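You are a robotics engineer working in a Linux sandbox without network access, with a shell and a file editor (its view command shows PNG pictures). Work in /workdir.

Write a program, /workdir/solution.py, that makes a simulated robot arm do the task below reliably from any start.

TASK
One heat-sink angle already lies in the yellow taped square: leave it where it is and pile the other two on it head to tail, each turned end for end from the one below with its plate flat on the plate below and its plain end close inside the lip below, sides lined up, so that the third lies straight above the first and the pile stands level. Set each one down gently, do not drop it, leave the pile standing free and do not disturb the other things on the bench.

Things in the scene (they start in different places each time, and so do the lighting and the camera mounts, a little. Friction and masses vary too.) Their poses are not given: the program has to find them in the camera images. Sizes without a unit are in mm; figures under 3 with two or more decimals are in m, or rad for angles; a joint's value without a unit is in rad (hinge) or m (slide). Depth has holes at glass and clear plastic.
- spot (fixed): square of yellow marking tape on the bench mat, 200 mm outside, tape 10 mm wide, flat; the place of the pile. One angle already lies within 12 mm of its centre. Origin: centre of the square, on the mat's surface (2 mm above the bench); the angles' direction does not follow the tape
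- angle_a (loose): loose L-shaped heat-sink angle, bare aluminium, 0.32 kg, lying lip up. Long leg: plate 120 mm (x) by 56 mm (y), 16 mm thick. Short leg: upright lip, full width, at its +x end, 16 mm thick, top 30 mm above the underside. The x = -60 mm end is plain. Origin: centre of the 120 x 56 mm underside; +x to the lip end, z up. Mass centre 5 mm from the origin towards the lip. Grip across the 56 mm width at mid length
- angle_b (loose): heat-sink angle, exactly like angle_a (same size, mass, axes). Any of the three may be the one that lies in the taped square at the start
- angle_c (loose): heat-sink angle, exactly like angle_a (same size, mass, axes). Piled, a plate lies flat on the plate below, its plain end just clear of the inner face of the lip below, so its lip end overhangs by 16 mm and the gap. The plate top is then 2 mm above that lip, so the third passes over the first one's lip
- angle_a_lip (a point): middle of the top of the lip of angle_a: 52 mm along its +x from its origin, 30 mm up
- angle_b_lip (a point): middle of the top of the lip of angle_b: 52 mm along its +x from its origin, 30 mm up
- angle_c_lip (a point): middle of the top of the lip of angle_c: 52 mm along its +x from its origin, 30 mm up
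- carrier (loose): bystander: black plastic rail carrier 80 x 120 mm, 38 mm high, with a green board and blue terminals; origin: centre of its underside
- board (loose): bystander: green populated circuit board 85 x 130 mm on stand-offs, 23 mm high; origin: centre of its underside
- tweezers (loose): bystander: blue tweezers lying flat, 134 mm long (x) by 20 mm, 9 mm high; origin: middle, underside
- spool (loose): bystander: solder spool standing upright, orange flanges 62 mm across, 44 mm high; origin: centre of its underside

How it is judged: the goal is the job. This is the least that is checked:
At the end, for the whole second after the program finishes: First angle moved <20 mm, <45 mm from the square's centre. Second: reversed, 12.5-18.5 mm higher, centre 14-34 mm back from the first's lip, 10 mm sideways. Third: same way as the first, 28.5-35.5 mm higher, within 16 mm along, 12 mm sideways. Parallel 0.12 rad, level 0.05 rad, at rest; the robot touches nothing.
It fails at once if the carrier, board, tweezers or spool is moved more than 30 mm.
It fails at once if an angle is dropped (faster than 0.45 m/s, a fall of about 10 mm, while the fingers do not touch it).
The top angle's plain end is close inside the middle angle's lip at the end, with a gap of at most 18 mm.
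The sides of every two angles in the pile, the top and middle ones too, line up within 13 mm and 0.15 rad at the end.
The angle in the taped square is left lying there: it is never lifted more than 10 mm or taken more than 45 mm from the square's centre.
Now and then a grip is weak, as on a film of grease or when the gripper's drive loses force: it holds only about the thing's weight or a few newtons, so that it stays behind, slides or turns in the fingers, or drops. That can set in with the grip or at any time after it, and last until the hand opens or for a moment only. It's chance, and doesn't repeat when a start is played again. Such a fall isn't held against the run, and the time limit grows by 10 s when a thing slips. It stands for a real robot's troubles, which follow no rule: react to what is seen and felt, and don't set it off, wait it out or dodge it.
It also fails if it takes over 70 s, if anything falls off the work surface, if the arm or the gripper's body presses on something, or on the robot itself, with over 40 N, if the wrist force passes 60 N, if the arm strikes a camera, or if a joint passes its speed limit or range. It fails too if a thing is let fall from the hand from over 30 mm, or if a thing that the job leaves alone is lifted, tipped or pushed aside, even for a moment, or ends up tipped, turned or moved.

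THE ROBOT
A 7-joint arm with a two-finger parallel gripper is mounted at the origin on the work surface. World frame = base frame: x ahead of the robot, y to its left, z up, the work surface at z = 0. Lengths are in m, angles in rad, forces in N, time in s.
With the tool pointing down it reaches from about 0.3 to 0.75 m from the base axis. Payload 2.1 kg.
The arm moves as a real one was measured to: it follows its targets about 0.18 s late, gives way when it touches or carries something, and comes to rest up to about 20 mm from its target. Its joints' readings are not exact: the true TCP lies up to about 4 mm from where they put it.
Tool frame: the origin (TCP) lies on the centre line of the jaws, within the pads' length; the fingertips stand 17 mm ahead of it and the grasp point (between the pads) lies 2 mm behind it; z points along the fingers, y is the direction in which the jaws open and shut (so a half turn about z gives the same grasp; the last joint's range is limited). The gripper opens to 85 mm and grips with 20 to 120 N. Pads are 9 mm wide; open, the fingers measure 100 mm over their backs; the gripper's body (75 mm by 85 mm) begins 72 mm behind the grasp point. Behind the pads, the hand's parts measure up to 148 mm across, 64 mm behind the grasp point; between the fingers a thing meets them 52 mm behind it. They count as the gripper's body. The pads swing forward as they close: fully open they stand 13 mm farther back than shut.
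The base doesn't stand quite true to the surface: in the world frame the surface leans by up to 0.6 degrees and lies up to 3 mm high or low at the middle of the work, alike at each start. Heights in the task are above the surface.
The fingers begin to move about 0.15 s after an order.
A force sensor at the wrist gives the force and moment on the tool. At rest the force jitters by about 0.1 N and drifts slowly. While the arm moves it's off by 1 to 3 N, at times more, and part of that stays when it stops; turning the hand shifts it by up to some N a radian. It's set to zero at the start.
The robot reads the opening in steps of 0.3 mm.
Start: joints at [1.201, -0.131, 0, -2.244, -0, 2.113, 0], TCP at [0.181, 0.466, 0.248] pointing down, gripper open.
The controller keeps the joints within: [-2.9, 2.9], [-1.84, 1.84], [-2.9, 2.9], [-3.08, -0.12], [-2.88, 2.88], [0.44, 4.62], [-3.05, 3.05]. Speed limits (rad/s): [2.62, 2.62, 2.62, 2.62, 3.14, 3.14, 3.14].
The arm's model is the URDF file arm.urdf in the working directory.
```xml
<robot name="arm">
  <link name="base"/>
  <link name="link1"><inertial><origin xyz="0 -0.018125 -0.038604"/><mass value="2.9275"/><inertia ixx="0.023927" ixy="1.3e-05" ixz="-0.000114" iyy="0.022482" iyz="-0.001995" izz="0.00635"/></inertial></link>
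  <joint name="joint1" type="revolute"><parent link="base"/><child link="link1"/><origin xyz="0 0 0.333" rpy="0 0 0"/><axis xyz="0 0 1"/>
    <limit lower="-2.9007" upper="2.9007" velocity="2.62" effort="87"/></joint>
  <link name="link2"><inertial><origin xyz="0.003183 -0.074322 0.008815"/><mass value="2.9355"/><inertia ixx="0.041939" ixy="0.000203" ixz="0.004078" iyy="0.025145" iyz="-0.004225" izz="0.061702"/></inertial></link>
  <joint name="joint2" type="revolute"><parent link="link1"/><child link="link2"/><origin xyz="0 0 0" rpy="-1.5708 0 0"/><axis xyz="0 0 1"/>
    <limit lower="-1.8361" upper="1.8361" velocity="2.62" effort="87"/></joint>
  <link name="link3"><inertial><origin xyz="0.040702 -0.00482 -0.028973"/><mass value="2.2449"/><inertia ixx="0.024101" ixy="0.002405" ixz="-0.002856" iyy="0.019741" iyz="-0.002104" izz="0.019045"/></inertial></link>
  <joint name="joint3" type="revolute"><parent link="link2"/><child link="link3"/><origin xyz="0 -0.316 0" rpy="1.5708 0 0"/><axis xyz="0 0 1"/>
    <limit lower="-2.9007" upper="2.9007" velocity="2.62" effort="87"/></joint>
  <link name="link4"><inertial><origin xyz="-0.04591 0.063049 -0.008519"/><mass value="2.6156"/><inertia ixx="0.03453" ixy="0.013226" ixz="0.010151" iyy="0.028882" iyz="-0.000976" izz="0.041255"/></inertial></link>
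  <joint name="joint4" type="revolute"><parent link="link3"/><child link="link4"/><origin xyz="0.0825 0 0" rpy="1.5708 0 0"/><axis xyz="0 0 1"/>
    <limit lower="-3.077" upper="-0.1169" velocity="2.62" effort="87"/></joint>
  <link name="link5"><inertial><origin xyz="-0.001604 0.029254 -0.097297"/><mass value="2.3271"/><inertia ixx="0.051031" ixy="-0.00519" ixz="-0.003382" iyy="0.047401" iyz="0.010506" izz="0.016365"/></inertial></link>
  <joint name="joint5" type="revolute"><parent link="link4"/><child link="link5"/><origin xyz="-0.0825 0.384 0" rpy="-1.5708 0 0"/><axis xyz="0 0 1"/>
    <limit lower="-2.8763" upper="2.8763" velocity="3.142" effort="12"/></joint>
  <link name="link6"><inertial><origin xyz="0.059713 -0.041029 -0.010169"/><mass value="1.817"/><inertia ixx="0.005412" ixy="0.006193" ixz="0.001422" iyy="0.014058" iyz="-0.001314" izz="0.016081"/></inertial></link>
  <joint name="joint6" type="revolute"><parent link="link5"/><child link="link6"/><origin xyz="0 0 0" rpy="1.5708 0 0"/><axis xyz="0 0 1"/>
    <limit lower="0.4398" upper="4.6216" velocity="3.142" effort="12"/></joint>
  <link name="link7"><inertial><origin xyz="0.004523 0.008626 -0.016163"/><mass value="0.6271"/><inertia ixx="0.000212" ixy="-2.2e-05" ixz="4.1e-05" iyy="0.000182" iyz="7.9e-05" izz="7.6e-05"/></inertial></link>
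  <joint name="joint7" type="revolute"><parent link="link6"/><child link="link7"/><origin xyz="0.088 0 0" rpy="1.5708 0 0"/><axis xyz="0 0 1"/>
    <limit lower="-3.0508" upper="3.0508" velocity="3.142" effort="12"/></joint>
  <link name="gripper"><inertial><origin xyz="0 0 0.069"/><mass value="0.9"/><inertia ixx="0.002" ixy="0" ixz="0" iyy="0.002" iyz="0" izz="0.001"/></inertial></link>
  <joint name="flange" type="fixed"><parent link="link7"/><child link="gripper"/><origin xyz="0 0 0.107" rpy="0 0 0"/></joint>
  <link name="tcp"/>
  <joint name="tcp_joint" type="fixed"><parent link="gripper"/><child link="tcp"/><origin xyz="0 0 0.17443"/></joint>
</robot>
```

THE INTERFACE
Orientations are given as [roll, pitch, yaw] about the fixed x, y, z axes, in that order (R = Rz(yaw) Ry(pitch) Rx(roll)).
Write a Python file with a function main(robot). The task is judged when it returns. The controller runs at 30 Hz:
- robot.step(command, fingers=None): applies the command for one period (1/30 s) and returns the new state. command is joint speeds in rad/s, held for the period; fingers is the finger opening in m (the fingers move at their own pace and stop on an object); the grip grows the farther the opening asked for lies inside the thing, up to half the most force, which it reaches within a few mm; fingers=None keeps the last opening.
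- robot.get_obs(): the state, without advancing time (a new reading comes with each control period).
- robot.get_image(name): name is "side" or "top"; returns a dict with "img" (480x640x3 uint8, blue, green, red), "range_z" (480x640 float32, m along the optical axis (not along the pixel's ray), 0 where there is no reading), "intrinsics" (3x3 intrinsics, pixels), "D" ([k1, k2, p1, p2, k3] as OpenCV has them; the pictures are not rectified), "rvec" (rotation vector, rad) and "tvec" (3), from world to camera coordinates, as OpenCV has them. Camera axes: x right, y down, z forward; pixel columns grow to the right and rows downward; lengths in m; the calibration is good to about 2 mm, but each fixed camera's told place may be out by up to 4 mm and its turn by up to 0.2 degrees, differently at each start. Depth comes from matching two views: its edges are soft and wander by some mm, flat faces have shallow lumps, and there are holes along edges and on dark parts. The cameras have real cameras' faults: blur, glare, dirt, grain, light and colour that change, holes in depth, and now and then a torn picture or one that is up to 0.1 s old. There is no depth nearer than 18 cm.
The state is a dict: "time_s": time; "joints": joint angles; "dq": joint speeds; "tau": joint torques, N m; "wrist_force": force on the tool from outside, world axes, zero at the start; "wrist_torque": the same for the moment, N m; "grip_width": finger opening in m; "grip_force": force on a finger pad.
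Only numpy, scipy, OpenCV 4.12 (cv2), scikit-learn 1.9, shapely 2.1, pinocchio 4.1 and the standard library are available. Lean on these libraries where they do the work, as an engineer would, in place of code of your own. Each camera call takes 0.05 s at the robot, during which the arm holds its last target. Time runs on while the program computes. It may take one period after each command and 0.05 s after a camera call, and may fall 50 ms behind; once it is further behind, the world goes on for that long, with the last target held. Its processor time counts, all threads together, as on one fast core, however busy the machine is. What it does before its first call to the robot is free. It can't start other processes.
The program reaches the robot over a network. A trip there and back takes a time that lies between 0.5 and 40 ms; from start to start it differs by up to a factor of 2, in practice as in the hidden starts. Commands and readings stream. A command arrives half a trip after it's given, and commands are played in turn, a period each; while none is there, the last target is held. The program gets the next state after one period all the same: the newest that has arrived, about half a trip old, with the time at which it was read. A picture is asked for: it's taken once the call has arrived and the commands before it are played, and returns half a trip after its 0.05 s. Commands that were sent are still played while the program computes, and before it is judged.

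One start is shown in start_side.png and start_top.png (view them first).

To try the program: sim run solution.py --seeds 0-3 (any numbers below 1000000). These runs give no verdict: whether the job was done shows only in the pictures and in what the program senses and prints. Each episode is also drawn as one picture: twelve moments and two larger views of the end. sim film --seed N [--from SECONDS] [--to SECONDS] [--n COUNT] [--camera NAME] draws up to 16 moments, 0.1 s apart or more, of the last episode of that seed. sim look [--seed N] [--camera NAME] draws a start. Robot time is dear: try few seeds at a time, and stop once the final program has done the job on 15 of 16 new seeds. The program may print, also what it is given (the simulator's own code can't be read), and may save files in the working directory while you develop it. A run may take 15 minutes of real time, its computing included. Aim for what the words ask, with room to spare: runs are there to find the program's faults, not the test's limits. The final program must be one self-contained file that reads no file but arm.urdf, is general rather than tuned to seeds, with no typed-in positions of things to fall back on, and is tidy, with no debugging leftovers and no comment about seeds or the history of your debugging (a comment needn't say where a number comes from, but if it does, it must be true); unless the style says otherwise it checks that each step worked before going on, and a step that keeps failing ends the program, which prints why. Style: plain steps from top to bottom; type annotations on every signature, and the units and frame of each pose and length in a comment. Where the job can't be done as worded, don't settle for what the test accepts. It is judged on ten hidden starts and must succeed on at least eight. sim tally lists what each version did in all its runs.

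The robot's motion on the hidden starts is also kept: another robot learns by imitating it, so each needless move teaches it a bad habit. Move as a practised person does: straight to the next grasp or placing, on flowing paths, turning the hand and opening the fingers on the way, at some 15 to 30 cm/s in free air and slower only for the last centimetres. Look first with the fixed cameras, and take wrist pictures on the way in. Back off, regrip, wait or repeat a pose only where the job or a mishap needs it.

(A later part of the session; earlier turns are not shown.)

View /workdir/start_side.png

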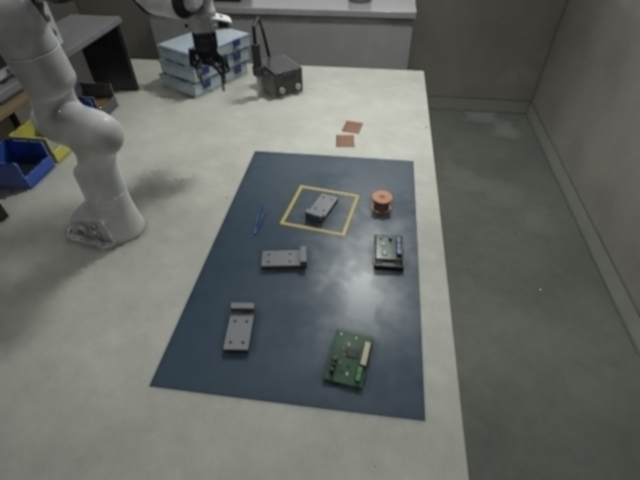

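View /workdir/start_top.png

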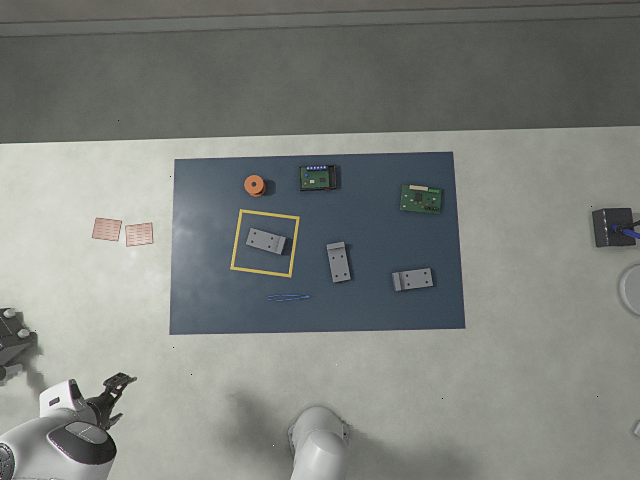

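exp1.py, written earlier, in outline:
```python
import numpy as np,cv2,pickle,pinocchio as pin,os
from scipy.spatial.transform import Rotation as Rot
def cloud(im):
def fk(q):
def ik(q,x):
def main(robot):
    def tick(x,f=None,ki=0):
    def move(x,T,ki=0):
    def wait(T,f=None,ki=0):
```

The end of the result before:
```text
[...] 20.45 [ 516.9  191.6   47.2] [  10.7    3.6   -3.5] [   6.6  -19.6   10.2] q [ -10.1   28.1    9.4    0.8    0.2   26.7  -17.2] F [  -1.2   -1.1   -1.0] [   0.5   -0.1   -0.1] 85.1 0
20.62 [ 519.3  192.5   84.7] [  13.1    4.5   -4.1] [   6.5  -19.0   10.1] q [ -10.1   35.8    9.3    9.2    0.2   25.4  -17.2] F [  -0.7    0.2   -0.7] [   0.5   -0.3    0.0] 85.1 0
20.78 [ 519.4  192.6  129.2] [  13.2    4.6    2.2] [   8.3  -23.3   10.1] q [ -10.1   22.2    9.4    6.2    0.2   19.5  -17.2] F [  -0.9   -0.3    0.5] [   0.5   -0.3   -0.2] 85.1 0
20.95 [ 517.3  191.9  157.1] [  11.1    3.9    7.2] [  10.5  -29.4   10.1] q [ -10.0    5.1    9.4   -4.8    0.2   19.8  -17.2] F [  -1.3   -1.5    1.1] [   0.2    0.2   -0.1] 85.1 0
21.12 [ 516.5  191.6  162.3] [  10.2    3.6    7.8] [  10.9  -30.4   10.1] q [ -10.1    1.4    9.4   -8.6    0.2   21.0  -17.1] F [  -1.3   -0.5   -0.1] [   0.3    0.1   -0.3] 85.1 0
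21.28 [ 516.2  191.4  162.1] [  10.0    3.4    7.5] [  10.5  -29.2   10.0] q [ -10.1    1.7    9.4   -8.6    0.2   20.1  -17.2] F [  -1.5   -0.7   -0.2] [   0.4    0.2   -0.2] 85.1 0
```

```bash
cd /workdir; cat > id.py <<'E'
import numpy as np,pickle,glob,pinocchio as pin
from exp1 import model,data,F
from scipy.signal import savgol_filter
from scipy.optimize import least_squares
np.set_printoptions(precision=3,suppress=True,linewidth=200)
for f in sorted(glob.glob('log/e1*')):
  L=pickle.load(open(f,'rb'))['log'];t=np.array([o['time_s'] for o in L]);print(f,np.unique(np.diff(t).round(4),return_counts=True))
  q=np.array([o['joints'] for o in L]);dq=np.array([o['dq'] for o in L]);tau=np.array([o['tau'] for o in L]);qc=np.array([o['qc'] for o in L])
  ddq=savgol_filter(dq,5,2,deriv=1,delta=1/30,axis=0)
  idx=[i for i in range(8,len(L)-3) if L[i]['grip_force']==0 and t[i+2]-t[i-5]<.25 and abs(L[i]['wrist_force'][2])<2.2]
  g=np.array([pin.computeGeneralizedGravity(model,data,q[i]).copy() for i in idx]);rn=np.array([pin.rnea(model,data,q[i],dq[i],ddq[i]).copy() for i in idx])
  for fr in (model.getFrameId('gripper'),):
   J=np.array([pin.computeFrameJacobian(model,data,q[i],fr,pin.LOCAL_WORLD_ALIGNED) for i in idx]);idx=np.array(idx)
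   for lag in (0,.5,1,1.5,2,2.5):
    e=np.stack([np.interp(idx-lag,np.arange(len(L)),qc[:,j]) for j in range(7)],1)-q[idx];v=dq[idx]
    def cols(x):
        return [x*np.eye(7)[j] for j in range(7)]+[np.einsum('nij,nik,nk->nj',J[:,s],J[:,s],x) for s in(slice(0,3),slice(3,6))]
    A=np.stack(cols(e)+cols(-v)+[np.ones_like(e)*np.eye(7)[j] for j in range(7)],-1).reshape(-1,25)
    c=np.linalg.lstsq(A,(tau[idx]-g).ravel(),rcond=None)[0];r=A@c-(tau[idx]-g).ravel()
    print(lag,r.std(),c[:9],c[9:18])
  r=tau[idx]-rn
  for j in range(7):
    m=abs(dq[idx,j])>.02
    if m.sum()>10: 
        A=np.c_[np.sign(dq[idx,j]),dq[idx,j],ddq[idx,j],np.ones(len(idx))][m];c=np.linalg.lstsq(A,r[m,j],rcond=None)[0];print(j,c,(A@c-r[m,j]).std())
E
python id.py
```

```text
log/e1_10969.pkl (array([0.033, 0.033, 0.275]), array([394, 196,   4]))
0 0.22606564999790038 [ 32.236  25.907  34.638  14.256  32.916  18.268   8.031 199.066   8.509] [ 6.14   5.36  10.407  3.578 -8.556  2.35   1.918 24.406  2.307]
0.5 0.18806002611992 [ 35.662  26.862  36.955  16.285  32.959  20.033   8.13  235.128   9.702] [ 6.139  5.466  9.528  4.05  -8.607  2.462  1.799 27.44   2.311]
1 0.14080741851182965 [ 38.676  27.054  40.177  18.457  33.136  21.837   8.238 284.118  11.265] [ 5.945  5.461  8.102  4.548 -8.351  2.527  1.621 31.448  2.3  ]
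1.5 0.09337496851827602 [ 40.17   27.087  43.767  20.156  33.484  23.539   8.497 338.424  12.608] [ 5.431  5.435  5.929  4.866 -7.649  2.49   1.412 34.69   2.196]
2 0.0475104420767105 [ 40.42   26.434  48.516  21.313  34.136  25.219   9.063 407.23   14.058] [ 4.694  5.384  2.62   5.062 -6.161  2.375  1.153 38.184  2.023]
2.5 0.06508867655933057 [ 39.149  26.385  53.123  21.197  34.979  26.774  10.059 472.233  14.824] [ 3.788  5.437 -1.262  4.917 -4.145  2.153  0.903 39.086  1.74 ]
0 [ 0.456  0.3    0.1   -0.456] 0.05614718511667382
1 [ 1.137  0.687  0.262 -1.631] 0.2533099750557557
3 [1.019 0.008 0.124 1.015] 0.16232623309822067
5 [ 0.585 -0.322  0.04   0.08 ] 0.05178279884090769
6 [0.476 0.062 0.045 0.033] 0.033415354279711
log/e1_32090.pkl (array([0.033, 0.033, 0.258, 0.267]), array([408, 203,   2,   2]))
0 0.21716082716477544 [  39.03    23.047   44.543   20.998 -211.96    20.413   11.423  220.707    9.946] [  7.337   4.313   5.373   5.085 -20.411   2.748   2.175  29.323   0.957]
0.5 0.1790469249548163 [  40.609   23.859   45.257   22.497 -117.404   21.685   11.274  256.456   11.165] [  6.926   4.481   6.439   5.403 -18.396   2.756   1.952  31.845   1.172]
1 0.13381597125193262 [ 41.716  24.535  46.285  23.642 -18.999  22.939  10.876 300.766  12.544] [  6.372   4.686   7.422   5.636 -15.84    2.713   1.684  34.595   1.416]
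1.5 0.08999223265965364 [ 41.91   25.569  47.56   24.08   59.029  24.031  10.358 346.704  13.788] [  5.64    4.961   8.118   5.636 -13.073   2.569   1.401  36.149   1.605]
2 0.05030359530450741 [ 41.449  26.697  49.216  23.74  128.455  25.029   9.688 399.593  15.076] [ 4.8    5.325  8.332  5.477 -9.861  2.354  1.107 37.149  1.794]
2.5 0.06129360972778238 [ 40.387  28.264  50.856  22.622 170.262  25.784   9.077 447.351  16.104] [ 3.905  5.703  7.971  5.089 -6.719  2.041  0.836 35.899  1.897]
0 [ 0.769  0.324  0.094 -0.099] 0.059969567432232834
1 [ 1.083  0.864  0.24  -1.725] 0.24504018112367598
2 [ 0.656 -1.727 -0.03   0.057] 0.032776299286831255
3 [1.026 0.024 0.119 1.06 ] 0.10476389501093714
5 [ 0.562 -0.119  0.038  0.121] 0.0530924085115662
6 [ 0.506  0.014  0.036 -0.004] 0.028220446930989757
log/e1_44136.pkl (array([0.033, 0.033, 0.258, 0.267, 0.267]), array([399, 201,   2,   1,   1]))
0 0.21534725649041414 [ 34.614  27.211  44.035  13.818 545.06   17.361  -0.097 194.35    3.351] [ 6.387  5.506 13.366  3.076 11.808  2.101 -0.517 25.237  0.873]
0.5 0.18021997049933808 [ 36.824  28.116  44.823  15.961 497.987  19.407  -1.645 229.635   5.171] [ 6.182  5.612 13.252  3.652 10.364  2.283 -0.79  27.952  1.131]
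1 0.13549757875136104 [ 38.706  28.096  45.954  18.378 414.154  21.439  -3.425 277.992   7.96 ] [ 5.845  5.58  12.142  4.297  8.62   2.411 -1.041 31.589  1.479]
1.5 0.08901117408007489 [ 39.759  27.669  47.299  20.422 310.003  23.25   -1.572 333.229  10.814] [ 5.312  5.489  9.499  4.789  7.419  2.417 -0.66  34.648  1.739]
2 0.04282959582963082 [ 40.239  26.359  49.17   22.01  159.603  24.955  10.157 404.877  13.987] [ 4.646  5.366  4.072  5.198  5.767  2.332  1.047 38.071  1.933]
2.5 0.06906182056333939 [ 40.075  26.128  51.03   21.843   6.987  27.559  -2.261 475.095  14.351] [ 3.87   5.441 -2.917  5.188  0.543  2.256 -0.548 39.273  1.693]
0 [ 0.445  0.39   0.124 -0.445] 0.052657536293202925
1 [ 1.055  0.596  0.262 -1.531] 0.15923519465949046
3 [0.992 0.126 0.105 1.028] 0.07611395024637654
5 [ 0.614 -0.16   0.041  0.063] 0.06696996735743495
6 [0.25  0.099 0.054 0.25 ] 0.03655682505327131
```

```bash
cd /workdir; cat > id2.py <<'E'
import numpy as np,pickle,glob,pinocchio as pin
from exp1 import model,data,F
from scipy.signal import savgol_filter
from scipy.optimize import least_squares
np.set_printoptions(precision=3,suppress=True,linewidth=200)
import sys
for f in sorted(glob.glob(sys.argv[1])):
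  L=pickle.load(open(f,'rb'))['log'];t=np.array([o['time_s'] for o in L]);print(f)
  q=np.array([o['joints'] for o in L]);dq=np.array([o['dq'] for o in L]);tau=np.array([o['tau'] for o in L]);qc=np.array([o['qc'] for o in L])
  ddq=savgol_filter(dq,5,2,deriv=1,delta=1/30,axis=0)
  idx=np.array([i for i in range(8,len(L)-3) if L[i]['grip_force']==0 and t[i+2]-t[i-5]<.25 and abs(L[i]['wrist_force'][2])<2.2])
  g=np.array([pin.computeGeneralizedGravity(model,data,q[i]).copy() for i in idx]);rn=np.array([pin.rnea(model,data,q[i],dq[i],ddq[i]).copy() for i in idx])
  best=None
  for fr in ('gripper','tcp'):
   J=np.array([pin.computeFrameJacobian(model,data,q[i],model.getFrameId(fr),pin.LOCAL_WORLD_ALIGNED) for i in idx])
   K=np.diag([40,30,50,25,35,25,10])+np.einsum('nij,i,nik->njk',J,[400,400,400,15,15,15],J)
   D=np.diag([4,6,5,5,3,2,1])+np.einsum('nij,i,nik->njk',J,[37,37,37,2,2,2],J)
   for lag in np.arange(1,3.5,.1):
    e=np.stack([np.interp(idx-lag,np.arange(len(L)),qc[:,j]) for j in range(7)],1)-q[idx];v=dq[idx]
    tc=np.einsum('nij,nj->ni',K,e)-np.einsum('nij,nj->ni',D,v);r=tau[idx]-g-tc
    if best is None or r.std(0).sum()<best[0]:best=(r.std(0).sum(),fr,lag,r.mean(0),r.std(0),tc)
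  print(best[1:5]);r=best[5]-(rn-g)
  for j in range(7):
    m=abs(dq[idx,j])>.008
    if m.sum()>10: 
        A=np.c_[np.sign(dq[idx,j]),dq[idx,j],ddq[idx,j],np.ones(len(idx))][m];c=np.linalg.lstsq(A,r[m,j],rcond=None)[0]
        b=[-3,-.3,-.1,-.03,-.008,.008,.03,.1,.3,3];k=np.digitize(dq[idx,j],b);rr=r[:,j]-c[2]*ddq[idx,j]
        print(j,c,'%.2f'%(A@c-r[m,j]).std(),np.array([rr[k==i].mean() if (k==i).any() else np.nan for i in range(1,10)]))
E
python id2.py 'log/e1*'
```

```text
log/e1_10969.pkl
('gripper', np.float64(2.100000000000001), array([ 0.321, -0.083,  0.216, -0.011, -0.006, -0.026,  0.026]), array([0.123, 0.107, 0.048, 0.136, 0.036, 0.066, 0.033]))
0 [ 0.553  0.758  0.055 -0.553] 0.14 [-1.701 -1.251 -1.173 -1.096 -0.585    nan    nan    nan    nan]
1 [ 1.129  0.584  0.236 -1.548] 0.22 [-3.022 -2.729 -2.709 -2.761 -0.909 -0.452 -0.392 -0.255 -0.094]
3 [0.977 0.679 0.106 0.978] 0.13 [-0.31  -0.134 -0.011  0.038  1.615  1.915  2.072  2.107  2.295]
5 [0.579 0.029 0.075 0.087] 0.04 [-0.499 -0.446 -0.516 -0.499  0.054  0.655  0.68   0.656  0.697]
6 [ 0.499  0.034  0.048 -0.012] 0.00 [   nan -0.518 -0.517 -0.499  0.363  0.488  0.489    nan    nan]
log/e1_32090.pkl
('gripper', np.float64(2.100000000000001), array([ 0.305, -0.089,  0.234, -0.014, -0.005, -0.024,  0.027]), array([0.098, 0.101, 0.058, 0.104, 0.032, 0.054, 0.036]))
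0 [ 0.744  0.683  0.066 -0.391] 0.06 [-1.632 -1.259 -1.155 -1.203 -0.563  0.325  0.363  0.508  0.605]
1 [ 1.09   0.592  0.234 -1.625] 0.21 [-3.023 -2.808 -2.742 -2.754 -1.175 -0.546 -0.448 -0.446 -0.227]
2 [ 0.654  2.194 -0.062 -0.293] 0.03 [   nan    nan    nan -0.983 -0.299  0.39   0.447    nan    nan]
3 [1.013 0.659 0.136 1.034] 0.05 [-0.261 -0.103  0.07   0.038  1.107  2.063  2.106  2.161  2.357]
5 [0.549 0.238 0.065 0.136] 0.05 [-0.557 -0.445 -0.437 -0.403  0.018  0.692  0.706  0.739  0.738]
6 [ 0.514  0.058  0.048 -0.023] 0.00 [-0.587 -0.548 -0.541 -0.539 -0.066  0.486  0.497  0.502  0.52 ]
log/e1_44136.pkl
('gripper', np.float64(2.100000000000001), array([ 0.295, -0.075,  0.202, -0.009, -0.009, -0.025,  0.022]), array([0.117, 0.091, 0.05 , 0.119, 0.031, 0.065, 0.036]))
0 [ 0.565  0.761  0.069 -0.565] 0.06 [-1.704 -1.239 -1.142 -1.189 -0.629    nan    nan    nan    nan]
1 [ 1.077  0.45   0.246 -1.477] 0.14 [-2.758 -2.622 -2.652 -2.482 -0.911 -0.443 -0.319 -0.318 -0.153]
2 [ 0.251 -5.915 -0.056  0.251] 0.02 [   nan    nan    nan    nan -0.259  0.441    nan    nan    nan]
3 [0.972 0.771 0.128 1.023] 0.08 [-0.305 -0.127  0.033  0.209  1.758  2.035  1.998  2.18   2.308]
5 [0.623 0.132 0.066 0.07 ] 0.06 [-0.633 -0.566 -0.57  -0.517  0.275  0.701  0.692  0.736  0.714]
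6 [0.241 0.108 0.056 0.241] 0.00 [  nan   nan   nan   nan 0.453 0.484 0.49  0.503 0.591]
```

```bash
cd /workdir; cat > solution.py <<'E'
"""Pile two heat-sink angles head to tail on the one that lies in the taped square.

Units are m, rad, N and s. A pose is [x, y, z, roll, pitch, yaw] in the world frame
unless its comment names another frame. The hand frame is the tool frame turned half
a turn about its x axis, so a hand that points down has zero roll and pitch.
"""
from __future__ import annotations

from collections import deque
from dataclasses import dataclass
from typing import Any, Callable, Iterator

import cv2
import numpy as np
import pinocchio as pin
from scipy.optimize import least_squares

Array = np.ndarray

# The angle, in its own frame (m): origin mid underside, +x to the lip, z up.
HALF_LENGTH, HALF_WIDTH = 0.060, 0.028
PLATE_TOP, LIP_TOP = 0.016, 0.030
LIP_FACE = 0.044          # x of the lip's inner face
MASS_CENTRE = 0.005       # x of the mass centre, where the angle is gripped
WEIGHT = 0.32 * 9.81      # N

# The job (m).
GAP = 0.004               # between a plain end and the lip below
GRIP_HEIGHT = 0.0155      # TCP over the underside: the fingertips end just above it
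CLEARANCE = 0.018         # under a carried angle
OPEN, RELEASED, SHUT = 0.085, 0.078, 0.040    # finger openings
TRIES = 5                 # per angle

# Motion.
DT = 1 / 30               # s, control period
SPEED = 0.29              # m/s, top speed in free air
TURN_SPEED = 1.7          # rad/s, top speed of the hand's turn
TOUCH_SPEED = 0.022       # m/s, for the last millimetres of setting down
UP = np.array([0.0, 0.0, 1.0, 0.0, 0.0, 0.0])    # pose step of 1 m along world z


class Failure(Exception):
    """The job can't go on; the message says why."""


# ---------------------------------------------------------------- geometry

def wrap(angle: float, period: float = 2 * np.pi) -> float:
    """The equivalent angle nearest to zero (rad)."""
    return (angle + period / 2) % period - period / 2


def rotation(pose: Array) -> Array:
    return pin.rpy.rpyToMatrix(pose[3:])


def to_world(pose: Array, points: Array) -> Array:
    """Points (m) from the frame at `pose` to the world frame."""
    return points @ rotation(pose).T + pose[:3]


def to_local(pose: Array, points: Array) -> Array:
    """Points (m) from the world frame to the frame at `pose`."""
    return (points - pose[:3]) @ rotation(pose)


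def compose(pose: Array, local: Array) -> Array:
    """World pose of `local`, which is given in the frame at `pose`."""
    return np.r_[to_world(pose, local[:3]), pin.rpy.matrixToRpy(rotation(pose) @ rotation(local))]


def relative(pose: Array, other: Array) -> Array:
    """World pose `other` as seen in the frame at `pose`."""
    return np.r_[to_local(pose, other[:3]), pin.rpy.matrixToRpy(rotation(pose).T @ rotation(other))]


def distance_to_angle(pose: Array, points: Array) -> Array:
    """Signed distance (m) of world points from the surface of the angle at `pose`."""
    local = to_local(pose, points)
    distances = []
    for x_min, top in ((-HALF_LENGTH, PLATE_TOP), (LIP_FACE, LIP_TOP)):
        low, high = np.array([x_min, -HALF_WIDTH, 0]), np.array([HALF_LENGTH, HALF_WIDTH, top])
        out = np.maximum(low - local, local - high)
        distances.append(np.linalg.norm(np.maximum(out, 0), axis=-1) + np.minimum(out.max(-1), 0))
    return np.minimum(*distances)


def clear_of(points: Array, poses: list[Array], margin: float) -> Array:
    """The world points that lie over `margin` (m) from all the angles at `poses`."""
    for pose in poses:
        points = points[distance_to_angle(pose, points) > margin]
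    return points


def top_face_samples() -> Array:
    """Points well inside the two top faces (m, angle frame)."""
    plate = [(x, y, PLATE_TOP) for x in np.linspace(-0.050, 0.030, 17) for y in np.linspace(-0.018, 0.018, 7)]
    lip = [((LIP_FACE + HALF_LENGTH) / 2, y, LIP_TOP) for y in np.linspace(-0.018, 0.018, 7)]
    return np.array(plate + lip)


def top_edge_samples() -> tuple[Array, Array]:
    """Middles of short pieces of the top faces' edges, and their outward normals (m, angle frame)."""
    rows = []
    for x, z, out in ((-HALF_LENGTH, PLATE_TOP, -1), (LIP_FACE, LIP_TOP, -1), (HALF_LENGTH, LIP_TOP, 1)):
        rows += [(x, y, z, out, 0, 0) for y in np.linspace(-0.018, 0.018, 5)]
    for out in (-1, 1):
        rows += [(x, out * HALF_WIDTH, PLATE_TOP, 0, out, 0) for x in np.linspace(-0.050, 0.031, 10)]
        rows.append(((LIP_FACE + HALF_LENGTH) / 2, out * HALF_WIDTH, LIP_TOP, 0, out, 0))
    table = np.array(rows)
    return table[:, :3], table[:, 3:]


FACE_POINTS = top_face_samples()
EDGE_POINTS, EDGE_NORMALS = top_edge_samples()


# ---------------------------------------------------------------- cameras

def median_of_three(a: Array, b: Array, c: Array) -> Array:
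    return np.maximum(np.minimum(a, b), np.minimum(np.maximum(a, b), c))


class Camera:
    """A fixed camera and its latest picture."""

    def __init__(self, robot: Any, name: str) -> None:
        self.robot, self.name = robot, name
        shot = self.look()
        self.intrinsics, self.distortion = shot["intrinsics"], shot["D"]
        self.axes = cv2.Rodrigues(np.asarray(shot["rvec"], float))[0].T     # camera to world
        self.centre = -self.axes @ np.ravel(shot["tvec"])                   # m, world
        rows, columns = self.depth.shape
        pixels = np.dstack(np.meshgrid(np.arange(columns), np.arange(rows))).astype(np.float32)
        flat = cv2.undistortPoints(pixels.reshape(-1, 1, 2), self.intrinsics, self.distortion)
        self.rays = np.dstack([flat.reshape(rows, columns, 2), np.ones_like(self.depth)])   # camera frame

    def look(self) -> dict:
        """Keep the median of three pictures, which drops a torn or stale one."""
        shots = [self.robot.get_image(self.name) for _ in range(3)]
        self.image = median_of_three(*(shot["img"] for shot in shots)).astype(np.float32)
        self.depth = median_of_three(*(shot["range_z"] for shot in shots))
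        return shots[-1]

    def cloud(self) -> tuple[Array, Array]:
        """World points (m) that are low and in the arm's reach ahead of it, and their colours."""
        transform = np.c_[self.axes, self.centre]
        points = cv2.transform(self.rays * self.depth[..., None], transform).reshape(-1, 3)
        x, y, z = points.T
        keep = np.flatnonzero((x > 0.25) & (x * x + y * y < 0.85 ** 2) & (z > -0.03) & (z < 0.13))
        return points[keep].astype(float), self.image.reshape(-1, 3)[keep]

    def project(self, points: Array) -> Array:
        """Pixels (column, row) of world points (m)."""
        local = (points - self.centre) @ self.axes
        return cv2.projectPoints(local, np.zeros(3), np.zeros(3), self.intrinsics, self.distortion)[0][:, 0]

    def read_depth(self, points: Array) -> tuple[Array, Array]:
        """For each world point, the world point measured on its ray and how much farther
        that is (m); NaN at holes."""
        column, row = np.clip(np.rint(self.project(points)), 0, np.array(self.depth.shape[::-1]) - 1).astype(int).T
        depth = np.where(self.depth[row, column] > 0, self.depth[row, column], np.nan)
        measured = (self.rays[row, column] * depth[:, None]) @ self.axes.T + self.centre
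        return measured, depth - (points - self.centre) @ self.axes[:, 2]

    def sees(self, points: Array, angles: list[Array]) -> Array:
        """Which world points are hidden neither by the angles nor by something nearer, like the arm."""
        towards = self.centre - points
        towards /= np.linalg.norm(towards, axis=1, keepdims=True)
        along_ray = points[:, None] + np.arange(0.004, 0.09, 0.006)[:, None] * towards[:, None]
        visible = ~(self.read_depth(points)[1] < -0.025)
        for pose in angles:
            visible &= distance_to_angle(pose, along_ray).min(1) > 0.0005
        return visible


def mat_height(mat: Array, points: Array) -> Array:
    """World z (m) of the mat plane z = mat . [x, y, 1] under world points or poses."""
    return points[..., :2] @ mat[:2] + mat[2]


def fit_mat(camera: Camera) -> Array:
    """The mat's plane as the camera sees it, from the middle of the work area."""
    points = camera.cloud()[0]
    points = points[(abs(points[:, 0] - 0.53) < 0.22) & (abs(points[:, 1]) < 0.42)][::3]
    mat = np.array([0, 0, np.median(points[:, 2])])
    for band in (0.010, 0.005, 0.005):
        flat = points[abs(points[:, 2] - mat_height(mat, points)) < band]
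        mat = np.linalg.lstsq(np.c_[flat[:, :2], np.ones(len(flat))], flat[:, 2], rcond=None)[0]
    return mat


def level_cameras(cameras: list[Camera]) -> Array:
    """Turn and raise each camera so that all see the same mat plane, their mean; return it."""
    planes = [fit_mat(camera) for camera in cameras]
    mat = np.mean(planes, axis=0)
    for camera, plane in zip(cameras, planes):
        camera.axes = pin.exp3(np.cross(np.r_[-plane[:2], 1], np.r_[-mat[:2], 1])) @ camera.axes
        camera.centre[2] += mat_height(mat, camera.centre) - mat_height(plane, camera.centre)
    return mat


# ---------------------------------------------------------------- finding angles

# How far a pose may be from its guess (standard deviations; m and rad).
LYING = np.array([0.01, 0.01, 0.0005, 0.006, 0.006, 0.1])
HELD = np.array([0.01, 0.01, 0.0013, 0.01, 0.03, 0.01])
PILED = np.array([0.005, 0.005, 0.002, 0.02, 0.04, 0.05])
ANYHOW = np.array([0.03, 0.03, 0.02, 0.3, 0.3, 0.5])


@dataclass
class Fit:
    pose: Array
    seen: float         # share of the top faces that is in view
    faces: float        # share of that where the depth agrees
    edges: float        # share of the edges in view that were found in the picture

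    @property
    def good(self) -> bool:
        return self.seen > 0.3 and self.faces > 0.75 and self.edges > 0.45


def fit_to_points(points: Array, guess: Array, spread: Array) -> Array:
    """Rough pose of an angle from world points (m) on its surface."""
    points = points[::len(points) // 400 + 1]

    def residuals(step: Array) -> Array:
        return np.r_[distance_to_angle(guess + step * spread, points) / 0.003, step]

    return guess + spread * least_squares(residuals, np.zeros(6), loss="cauchy", ftol=1e-3, max_nfev=15).x


def match_edges(camera: Camera, pose: Array, others: list[Array], reach: float) -> tuple[Array, ...]:
    """Look within `reach` pixels of each visible piece of edge for the step in colour.

    Returns the pieces (angle frame), the pixels found, the edges' normals in the picture
    and weights from 0 (no step found) to 1.
    """
    visible = camera.sees(to_world(pose, EDGE_POINTS), others + [pose])
    if not visible.any():
        return np.zeros((0, 3)), np.zeros((0, 2)), np.zeros((0, 2)), np.zeros(0)
    local, outward = EDGE_POINTS[visible], EDGE_NORMALS[visible]
    middle = camera.project(to_world(pose, local))
    tangent = camera.project(to_world(pose, local + 0.004 * np.cross([0, 0, 1], outward))) - middle
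    normal = np.c_[-tangent[:, 1], tangent[:, 0]] / np.linalg.norm(tangent, axis=1, keepdims=True)
    offsets = np.arange(-reach - 1, reach + 1.1, 0.25)
    grid = (middle[:, None, None] + offsets[:, None] * normal[:, None, None]
            + np.linspace(-1, 1, 5)[:, None, None] * tangent[:, None, None]).astype(np.float32)
    profile = cv2.remap(camera.image, grid.reshape(-1, len(offsets), 2), None, cv2.INTER_CUBIC)
    profile = profile.reshape(len(local), 5, -1, 3).mean(1)
    fall = profile[:, :-6] - profile[:, 6:]      # from inside to outside, over 1.5 pixels
    offsets = offsets[3:-3]
    strength = np.linalg.norm(fall, axis=2)
    # Where the side face shows, it is darker than the top.
    facing = outward @ to_local(pose, camera.centre) > 0
    strength[facing[:, None] & (fall.sum(2) < 0)] = 0
    peaks = (strength[:, 1:-1] >= strength[:, :-2]) & (strength[:, 1:-1] > strength[:, 2:])
    best = np.argmax(peaks * strength[:, 1:-1] * np.exp(-0.5 * (offsets[1:-1] / reach) ** 2), axis=1)
    index = np.arange(len(local))
    before, peak, after = (strength[index, best + k] for k in range(3))
    offset = offsets[best + 1] + 0.125 * (after - before) / np.maximum(2 * peak - before - after, 1e-3)
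    weight = peaks[index, best] * np.clip((peak - 5) / 20, 0, 1)
    return local, middle + np.clip(offset, -reach, reach)[:, None] * normal, normal, weight


def refine(cameras: list[Camera], pose: Array, guess: Array, spread: Array, others: list[Array]) -> Fit:
    """Refine a rough `pose`: edges in the colour pictures give place and direction, depth on
    the top faces gives height and tilt. It is held to `guess` within `spread`."""
    for reach in (2.5, 1.5, 1.25):
        edges = [(camera, *match_edges(camera, pose, others, reach)) for camera in cameras]
        edges = [edge for edge in edges if len(edge[1])]
        samples = to_world(pose, FACE_POINTS)
        visible = np.array([camera.sees(samples, others + [pose]) for camera in cameras])
        measured = np.array([camera.read_depth(samples)[0] for camera in cameras])
        valid = visible & np.isfinite(measured[..., 0])
        points, heights = measured[valid], np.broadcast_to(FACE_POINTS[:, 2], valid.shape)[valid]

        def edge_errors(trial: Array) -> Array:     # pixels
            return np.concatenate([np.zeros(0)] + [
                ((camera.project(to_world(trial, local)) - found) * normal).sum(1)
                for camera, local, found, normal, _ in edges])

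        def face_errors(trial: Array) -> Array:     # m
            return to_local(trial, points)[:, 2] - heights

        weights = np.concatenate([np.zeros(0)] + [edge[4] for edge in edges])
        edge_gain = np.sqrt(weights / (1 + (edge_errors(pose) / (0.5 * reach)) ** 2)) / 0.5
        face_gain = 1 / np.sqrt(1 + (face_errors(pose) / 0.005) ** 2) / 0.007

        def residuals(step: Array) -> Array:
            trial = guess + step * spread
            return np.r_[edge_gain * edge_errors(trial), face_gain * face_errors(trial), step]

        pose = guess + spread * least_squares(residuals, (pose - guess) / spread, max_nfev=3).x
    found = (weights > 0.1) & (abs(edge_errors(pose)) < 0.8)
    agree = abs(face_errors(pose)) < 0.005
    return Fit(pose, visible.any(0).mean(), (agree.sum() + 4) / (len(agree) + 5), found.sum() / max(len(found), 1))


def raised_points(cameras: list[Camera], mat: Array) -> Array:
    """World points (m) of what stands on the mat."""
    points = np.vstack([camera.cloud()[0] for camera in cameras])
    return points[points[:, 2] - mat_height(mat, points) > 0.008]


def track(cameras: list[Camera], points: Array, guess: Array, spread: Array, others: list[Array]) -> Fit:
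    """Measure an angle that is within a centimetre or two of `guess`."""
    near = points[np.linalg.norm(points - guess[:3], axis=1) < 0.09]
    near = clear_of(near[distance_to_angle(guess, near) < 0.015], others, 0.005)
    rough = fit_to_points(near, guess, spread) if len(near) > 100 else guess
    return refine(cameras, rough, guess, spread, others)


def clusters(points: Array) -> Iterator[Array]:
    """Split world points (m) into groups that hang together as seen from above."""
    if len(points):
        cells = ((points[:, :2] - points[:, :2].min(0)) / 0.005).astype(int)
        grid = np.zeros(cells.max(0) + 1, np.uint8)
        grid[tuple(cells.T)] = 1
        count, labels = cv2.connectedComponents(grid)
        labels = labels[tuple(cells.T)]
        for label in np.flatnonzero(np.bincount(labels, minlength=count) > 200):
            yield points[labels == label]


def fit_cluster(cameras: list[Camera], mat: Array, points: Array, spread: Array, others: list[Array]) -> Fit:
    """The angle pose that best explains a group of world points (m)."""
    centre = points.mean(0)
    axis = np.linalg.eigh(np.cov(points[:, :2].T))[1][:, 1]
    height = 0.0 if spread is LYING else max(centre[2] - PLATE_TOP - mat_height(mat, centre), 0)
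    trials = []
    for dx, dy in (axis, -axis):
        guess = np.r_[centre[:2], mat_height(mat, centre) + height, 0, 0, np.arctan2(dy, dx)]
        rough = fit_to_points(points, guess, spread)
        trials.append((np.minimum(abs(distance_to_angle(rough, points)), 0.008).mean(), rough, guess))
    _, rough, guess = min(trials, key=lambda trial: trial[0])
    return refine(cameras, rough, guess, spread, others)


def find_angles(top: Camera, mat: Array) -> tuple[list[Array], Array]:
    """Poses of the three angles as they lie at the start, and world points (m) on all other things."""
    points = raised_points([top], mat)
    fits = []
    for group in clusters(points):
        width, length = np.sqrt(12 * np.linalg.eigvalsh(np.cov(group[:, :2].T)))
        height = np.median(group[:, 2] - mat_height(mat, group))
        if 0.10 < length < 0.145 and 0.045 < width < 0.072 and abs(height - PLATE_TOP) < 0.004:
            fits.append(fit_cluster([top], mat, group, LYING, []))
    poses = [fit.pose for fit in sorted(fits, key=lambda fit: -fit.edges * fit.faces) if fit.good][:3]
    return poses, np.vstack([np.zeros((0, 3)), *clusters(clear_of(points, poses, 0.012))])


def tape_around(top: Camera, mat: Array, poses: list[Array]) -> list[float]:
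    """For each angle, the share of directions in which yellow tape lies as far off as the square's sides."""
    points, colours = top.cloud()
    yellow = (colours[:, 1:].min(1) - colours[:, 0]) / (colours.max(1) + 10)
    flat = abs(points[:, 2] - mat_height(mat, points)) < 0.008
    shares = []
    for pose in poses:
        offset = points[:, :2] - pose[:2]
        ring = flat & (abs(np.hypot(*offset.T) - 0.115) < 0.04)
        tape = offset[ring & (yellow > np.median(yellow[ring]) + 0.2)]
        counts = np.histogram(np.arctan2(tape[:, 1], tape[:, 0]), 16, (-np.pi, np.pi))[0]
        shares.append(float((counts > 10).mean()))
    return shares
E
cat > t_perc.py <<'E'
import numpy as np,cv2,pickle,glob,time
from solution import *
np.set_printoptions(precision=1,suppress=True,linewidth=200,formatter={'float':lambda x:'%7.1f'%x})
class Fake:
    def __init__(s,d,i=0):s.d=d;s.i={'top':i,'side':i}
    def get_image(s,n):s.i[n]+=1;return s.d[n][s.i[n]%len(s.d[n])]
def draw(c,p,poses=None,sc=5):
    u,v=c.project(p[None,:3])[0].astype(int);im=cv2.resize(c.image[v-32:v+28,u-30:u+30].astype('u1'),None,fx=sc,fy=sc,interpolation=cv2.INTER_CUBIC)
    for q in poses or [p]:
      for x,y in c.project(to_world(q,EDGE_POINTS)):cv2.circle(im,(int((x-u+30+.5)*sc),int((y-v+32+.5)*sc)),1,(0,0,255),-1)
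    return im
def fs(f):return '%s %.2f %.2f %.2f'%(f.pose*1e3,f.seen,f.faces,f.edges)
if __name__=='__main__':
  rows=[]
  for f in sorted(glob.glob('data/c*')):
    d=pickle.load(open(f,'rb'));r=Fake(d);t=time.process_time()
    top,side=Camera(r,'top'),Camera(r,'side');t1=time.process_time();mat=level_cameras([top,side]);t2=time.process_time()
    P,ob=find_angles(top,mat);t3=time.process_time();P.sort(key=lambda p:-p[1]);print(f,tape_around(top,mat,P),len(ob),t1-t,t2-t1,t3-t2)
    row=[]
    for p in P:
        a=refine([top],p,p,LYING,[]);t=time.process_time();b=track([side],raised_points([side],mat),p,LYING,[]);t=time.process_time()-t
        print(fs(a),(b.pose-p)*1e3,'%.2f %.2f %.2f t%.2f'%(b.seen,b.faces,b.edges,t));row+=[draw(top,p),draw(side,b.pose)]
    rows.append(np.hstack(row))
  cv2.imwrite('t1.png',np.vstack(rows[:4]));cv2.imwrite('t2.png',np.vstack(rows[4:8]))
E
OMP_NUM_THREADS=1 OPENBLAS_NUM_THREADS=1 python t_perc.py
```

View /workdir/t1.png

```text
data/c0_44136.pkl [1.0, 0.1875, 0.0] 2000 0.09746767099999998 0.03404131099999996 0.11755114699999991
[  535.2   191.4    -0.8     0.2     2.4    96.1] 1.00 0.98 1.00 [   -4.6     1.0     0.2     3.3     0.4    -0.2] 1.00 0.99 1.00 t0.04
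[  546.5   -38.7     1.1    -0.5     1.2  1059.5] 1.00 0.99 1.00 [   -3.5    -0.3     0.3     2.3    -1.2    -1.9] 1.00 0.99 1.00 t0.02
[  504.3  -260.3     1.9     0.5     0.1 -1814.9] 1.00 0.99 1.00 [   -3.5    -0.6     0.2    -1.6     3.3    -2.3] 1.00 0.99 1.00 t0.03
data/c1_21505.pkl [1.0, 0.0, 0.0] 1900 0.08420519199999998 0.026755368000000113 0.12083539700000001
[  503.2   177.0    -1.7    -0.0     1.3   321.1] 1.00 0.98 1.00 [    1.3     1.4     0.0     3.0     1.9    -4.6] 1.00 0.99 1.00 t0.04
[  592.3   -75.9     0.7     1.1    -2.4 -1558.5] 1.00 0.98 1.00 [   -0.2     1.8    -0.1     0.3     0.7    -4.1] 1.00 0.96 0.95 t0.03
[  498.3  -270.8     2.6    -0.1     2.0  1373.3] 1.00 0.99 0.86 [    0.8     1.5     0.0     1.1     0.3    -2.8] 1.00 0.99 1.00 t0.04
data/c2_32090.pkl [1.0, 0.25, 0.0] 2055 0.07755427300000006 0.029903320999999927 0.12258590999999996
[  572.0   191.4     1.5     0.9    -0.5 -1920.9] 1.00 0.99 1.00 [   -0.8    -6.8    -0.2     0.3    -1.7     3.4] 0.94 0.95 0.75 t0.02
[  571.4   -21.6     2.0     0.2    -0.9  1489.0] 1.00 0.99 1.00 [   -0.9    -5.4    -0.2    -1.8     1.0     9.8] 1.00 0.98 0.86 t0.03
[  545.8  -304.4     3.8    -2.8    -0.6  -228.8] 1.00 0.98 0.97 [   -0.5    -4.8    -0.0     3.8     2.9     5.0] 1.00 0.98 1.00 t0.04
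data/c3_10969.pkl [1.0, 0.0, 0.0] 1882 0.07880747799999988 0.037612503000000075 0.13249341999999986
[  545.1   248.5    -1.9     0.3     2.3  1733.6] 1.00 0.99 1.00 [    5.5    -9.1     0.2     0.4    -0.7     0.9] 1.00 0.94 0.97 t0.03
[  567.6   -73.7    -0.5    -1.4    -1.1   -27.0] 1.00 0.99 1.00 [    4.7    -5.9    -0.2     4.4    -0.5    -8.1] 1.00 0.99 0.86 t0.04
[  483.3  -250.4     0.4     0.2    -2.3 -1542.0] 1.00 0.98 1.00 [    5.7    -5.7     0.2    -1.7     2.7   -21.0] 1.00 0.99 0.73 t0.04
data/c4_23710.pkl [1.0, 0.0, 0.0] 2069 0.0891851960000003 0.03524742099999978 0.12620736100000007
[  573.9   232.0     1.8     1.0    -0.4 -1760.0] 1.00 0.98 1.00 [   -0.5    -3.3     0.2    -2.5     4.6    -1.7] 0.94 0.95 0.81 t0.03
[  515.5   -18.5     2.5    -0.6     2.3  1142.6] 1.00 0.99 1.00 [   -0.9    -5.2     0.0     2.6     0.1     0.9] 1.00 0.95 1.00 t0.04
[  497.4  -239.0     4.0    -2.8    -0.6   241.9] 1.00 0.99 1.00 [   -0.2    -5.3    -0.1     4.4     0.2    -2.1] 1.00 0.99 1.00 t0.04
data/c5_44394.pkl [1.0, 0.0, 0.0] 2137 0.07053937500000007 0.024989548000000195 0.12058980599999991
[  560.6   193.0    -0.2     0.9     1.3   201.9] 1.00 0.99 1.00 [    2.6    -1.3    -0.5     3.4     0.3    -0.5] 1.00 0.95 0.97 t0.04
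[  584.3   -71.4     1.3    -2.7    -1.3  1387.9] 1.00 0.98 0.97 [    2.1    -2.5     0.2     0.9     0.4    -2.7] 1.00 0.98 1.00 t0.04
[  451.2  -240.9     2.6    -0.2    -1.8 -1322.2] 1.00 0.99 1.00 [    1.3    -0.7    -0.1     0.3    -1.2    -6.4] 1.00 0.97 0.95 t0.04
data/c6_24445.pkl [1.0, 0.0625, 0.0] 1991 0.0846779449999997 0.035077358000000114 0.13127783199999987
[  594.7   204.8    -0.8    -0.7     0.9  1128.1] 1.00 0.98 1.00 [   -2.7    -4.4    -0.7     0.6    -0.8     7.3] 1.00 0.93 0.89 t0.04
[  604.5   -46.1     0.6    -1.4     1.8   -95.3] 1.00 0.98 1.00 [   -1.8    -4.8    -0.2     2.7    -0.1     3.8] 1.00 0.98 0.97 t0.04
[  495.1  -251.3     1.1     0.3     0.9 -1592.4] 1.00 0.99 1.00 [   -0.5    -6.5    -0.2    -1.2     2.6     3.2] 1.00 0.98 0.95 t0.04
data/c7_28093.pkl [1.0, 0.0, 0.0] 1950 0.08355854499999982 0.02766286700000009 0.12154046699999999
[  557.6   245.7    -0.6     0.9    -1.1    40.0] 1.00 0.98 1.00 [   -0.2     0.3     0.4     2.3    -0.7   -11.9] 1.00 0.92 0.95 t0.05
[  595.0   -52.4     1.8     0.5    -0.4 -1722.7] 1.00 0.99 1.00 [    0.5     0.7     0.4    -0.3     2.5     5.8] 1.00 0.93 0.97 t0.04
[  476.3  -278.7     2.8     0.4     2.9  1662.1] 1.00 0.98 0.89 [   -0.1    -0.4     0.0     0.0    -0.3    -0.3] 1.00 0.99 0.97 t0.04
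```

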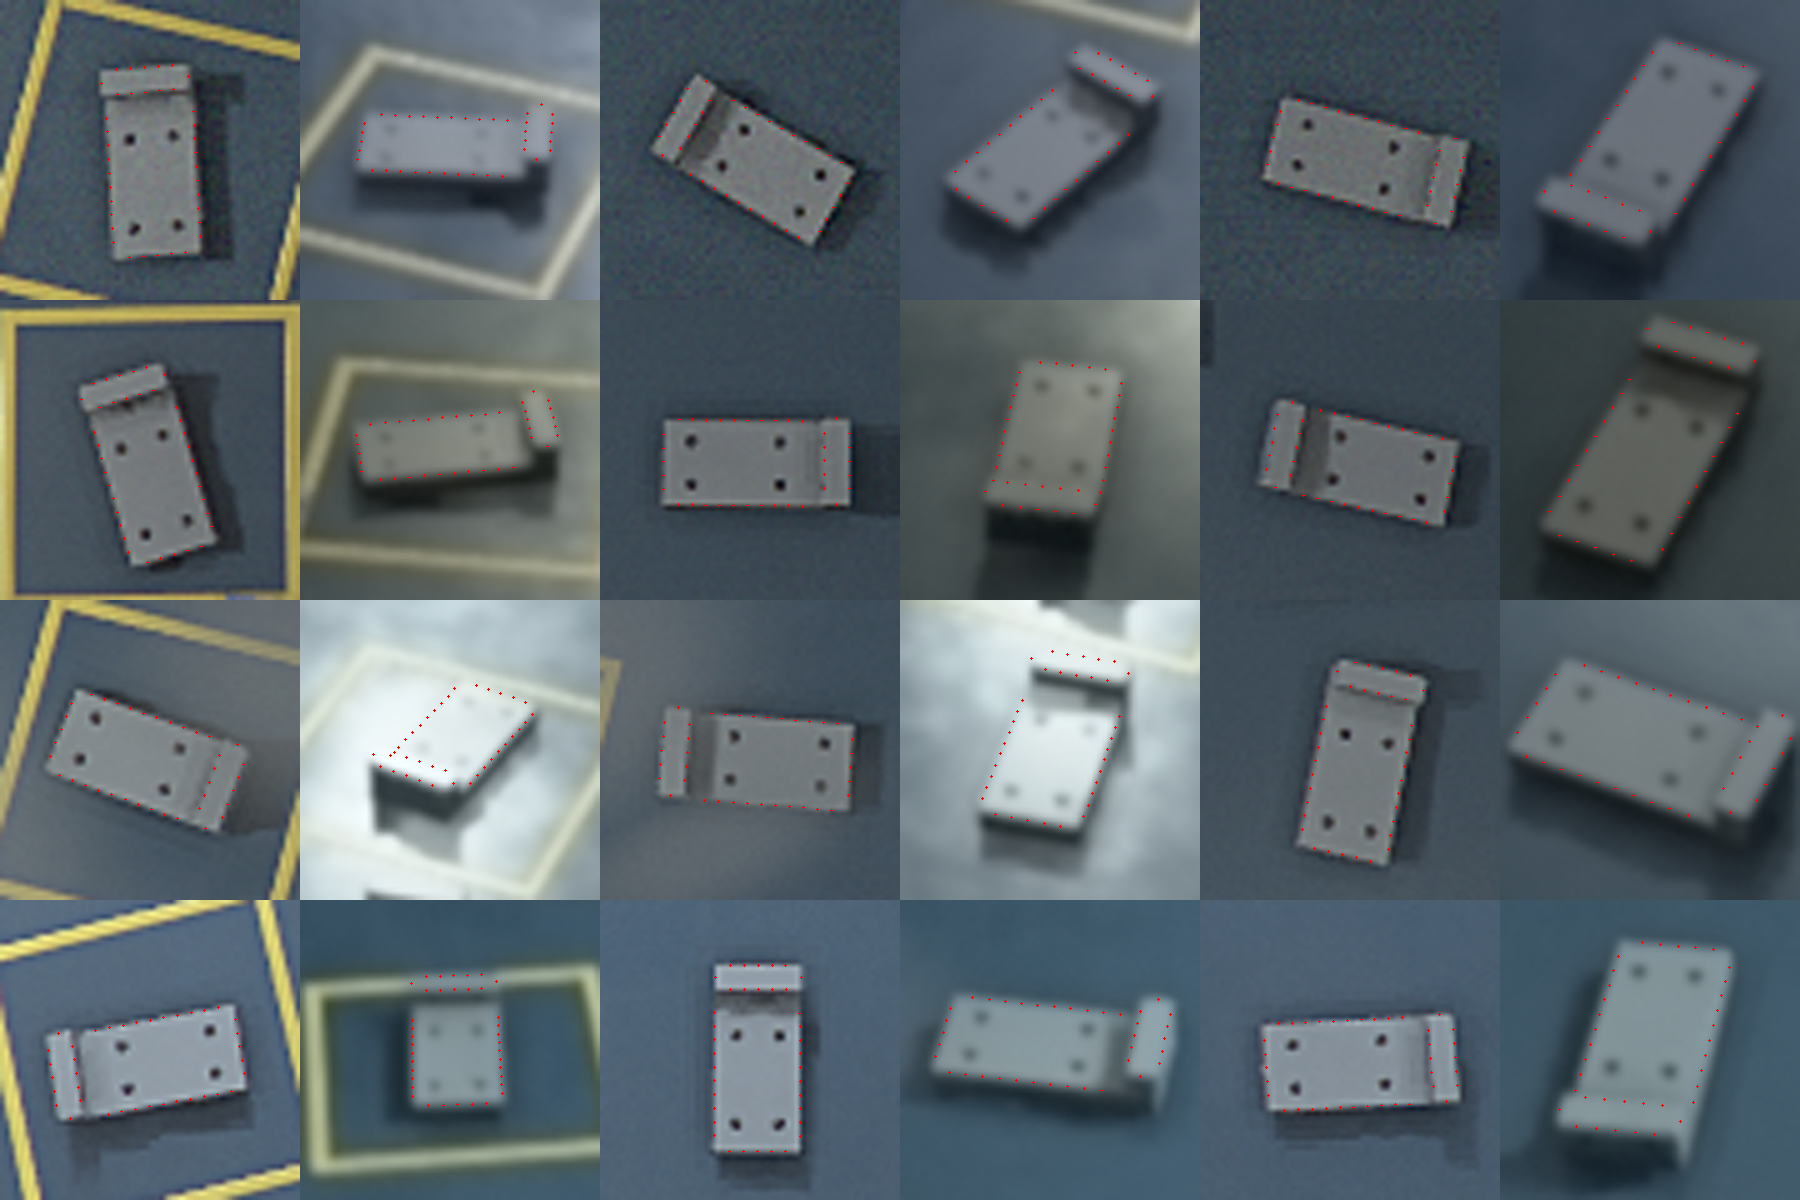

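```bash
cd /workdir; cat > t_h.py <<'E'
from t_perc import *
acc={'top':[],'side':[]}
for f in sorted(glob.glob('data/c*')):
    d=pickle.load(open(f,'rb'));r=Fake(d)
    top,side=Camera(r,'top'),Camera(r,'side');mat=level_cameras([top,side]);P,ob=find_angles(top,mat)
    X,Y=np.meshgrid(np.arange(-70,70.1,.25),np.arange(-36,36.1,.25));G=np.c_[X.ravel(),Y.ravel(),np.full(X.size,16)]/1e3
    for p in P:
      for c in(top,side):
        q=p if c is top else track([side],raised_points([side],mat),p,LYING,[]).pose
        im=cv2.remap(c.image.mean(2),c.project(to_world(q,G)).reshape(*X.shape,2).astype('f4'),None,cv2.INTER_CUBIC);im/=im[144,220];acc[c.name].append(im)
        g=cv2.GaussianBlur(im,(0,0),8)-cv2.GaussianBlur(im,(0,0),14);o=[]
        for x,y in((-42,15),(-42,-15),(18,15),(18,-15)):
            k=np.argmin(g+100*(np.hypot(X-x,Y-y)>6));o+=[X.flat[k],Y.flat[k]]
        print(c.name.ljust(4),np.array(o))
cv2.imwrite('t1.png',np.vstack([np.mean(acc[n],0)*200 for n in acc]))
E
python t_h.py | sort -s -k1,1
```

```text
side [  -41.8    13.2   -41.8   -14.8    16.0    13.2    16.2   -14.5]
side [  -41.8    14.8   -41.5   -13.0    15.5    14.8    16.0   -13.2]
side [  -42.8    13.8   -43.0   -14.0    15.0    13.5    15.0   -12.8]
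side [  -42.5    13.0   -43.0   -12.2    15.8    14.0    15.8   -12.8]
side [  -42.0    14.2   -41.5   -14.0    15.0    14.0    16.0   -14.0]
side [  -41.5    14.8   -41.2   -13.5    16.0    14.2    16.2   -13.8]
side [  -43.8    13.2   -41.8   -13.5    15.0    13.0    15.0   -14.5]
side [  -40.5    14.5   -41.0   -13.5    17.5    13.5    16.0   -14.5]
side [  -42.2    13.8   -42.5   -14.2    15.5    13.8    15.5   -14.2]
side [  -42.0    14.0   -42.2   -13.5    15.8    14.0    15.8   -13.2]
side [  -40.0    14.0   -39.5   -14.2    17.5    13.2    17.5   -14.5]
side [  -42.5    12.5   -42.0   -15.5    15.0    13.0    15.8   -14.5]
side [  -42.2    14.0   -42.5   -13.5    15.8    14.2    15.5   -13.5]
side [  -41.5    14.8   -41.5   -13.0    15.8    14.8    16.8   -13.0]
side [  -40.2    12.2   -39.2   -15.8    17.5    12.8    17.5   -15.2]
side [  -41.8    14.0   -41.2   -14.0    16.2    13.8    16.2   -14.0]
side [  -41.0    12.8   -42.0   -14.0    16.8    12.8    17.8   -13.8]
side [  -40.8    13.8   -40.5   -13.8    16.0    13.8    16.5   -14.2]
side [  -42.0    13.5   -42.0   -14.5    15.2    13.5    15.8   -14.5]
side [  -42.5    13.2   -42.0   -14.0    15.5    13.8    15.8   -13.8]
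side [  -42.8    13.5   -41.5   -13.2    15.2    13.8    15.5   -13.0]
side [  -41.0    14.5   -41.2   -13.0    16.2    14.0    16.5   -13.8]
side [  -42.0    13.8   -42.0   -12.8    15.2    14.8    16.8   -12.2]
side [  -41.2    14.2   -41.5   -14.0    16.0    14.0    16.0   -14.0]
top  [  -40.5    14.0   -40.8   -13.2    17.5    14.2    17.5   -14.0]
top  [  -42.5    13.5   -42.2   -14.2    16.0    13.2    15.2   -14.5]
top  [  -42.2    13.5   -42.0   -14.0    15.8    13.8    16.2   -14.2]
top  [  -42.5    14.0   -41.5   -14.2    15.5    14.2    16.2   -14.2]
top  [  -42.2    14.0   -41.8   -14.8    16.2    13.5    16.5   -14.2]
top  [  -43.2    14.2   -43.8   -14.5    14.5    14.0    14.8   -14.5]
top  [  -41.8    14.2   -41.5   -13.5    16.2    14.2    16.5   -13.5]
top  [  -42.0    13.2   -42.8   -14.2    16.0    13.5    15.0   -14.5]
top  [  -41.8    12.5   -41.5   -15.0    15.8    12.5    16.0   -15.5]
top  [  -42.5    14.0   -42.5   -14.5    15.8    13.5    15.5   -14.8]
top  [  -41.5    14.2   -42.2   -14.0    16.0    14.5    16.0   -14.0]
top  [  -41.8    13.8   -42.0   -14.5    16.2    14.2    16.5   -14.5]
top  [  -42.2    13.2   -42.0   -15.2    15.8    13.0    15.2   -15.2]
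top  [  -42.2    14.2   -42.2   -14.2    15.5    13.5    15.8   -14.5]
top  [  -42.0    13.5   -42.0   -14.5    16.0    13.8    15.8   -14.0]
top  [  -41.2    14.2   -41.5   -14.5    16.5    13.8    16.5   -14.2]
top  [  -41.5    14.0   -41.5   -13.8    16.5    14.0    16.5   -14.2]
top  [  -43.0    13.0   -42.8   -15.0    15.5    13.2    15.0   -15.0]
top  [  -40.0    14.2   -39.8   -14.5    18.0    13.8    18.5   -14.0]
top  [  -42.0    13.5   -42.2   -14.5    15.2    13.5    15.8   -14.8]
top  [  -42.0    12.8   -42.0   -14.0    15.2    13.5    16.0   -14.5]
top  [  -41.2    14.5   -41.2   -13.5    16.2    14.0    16.5   -13.2]
top  [  -41.8    13.8   -42.0   -14.5    15.8    13.5    16.0   -14.0]
top  [  -43.0    14.2   -43.0   -13.5    15.0    14.2    14.5   -14.0]
[ WARN:0@9.319] global loadsave.cpp:1063 imwrite_ Unsupported depth image for selected encoder is fallbacked to CV_8U.
```

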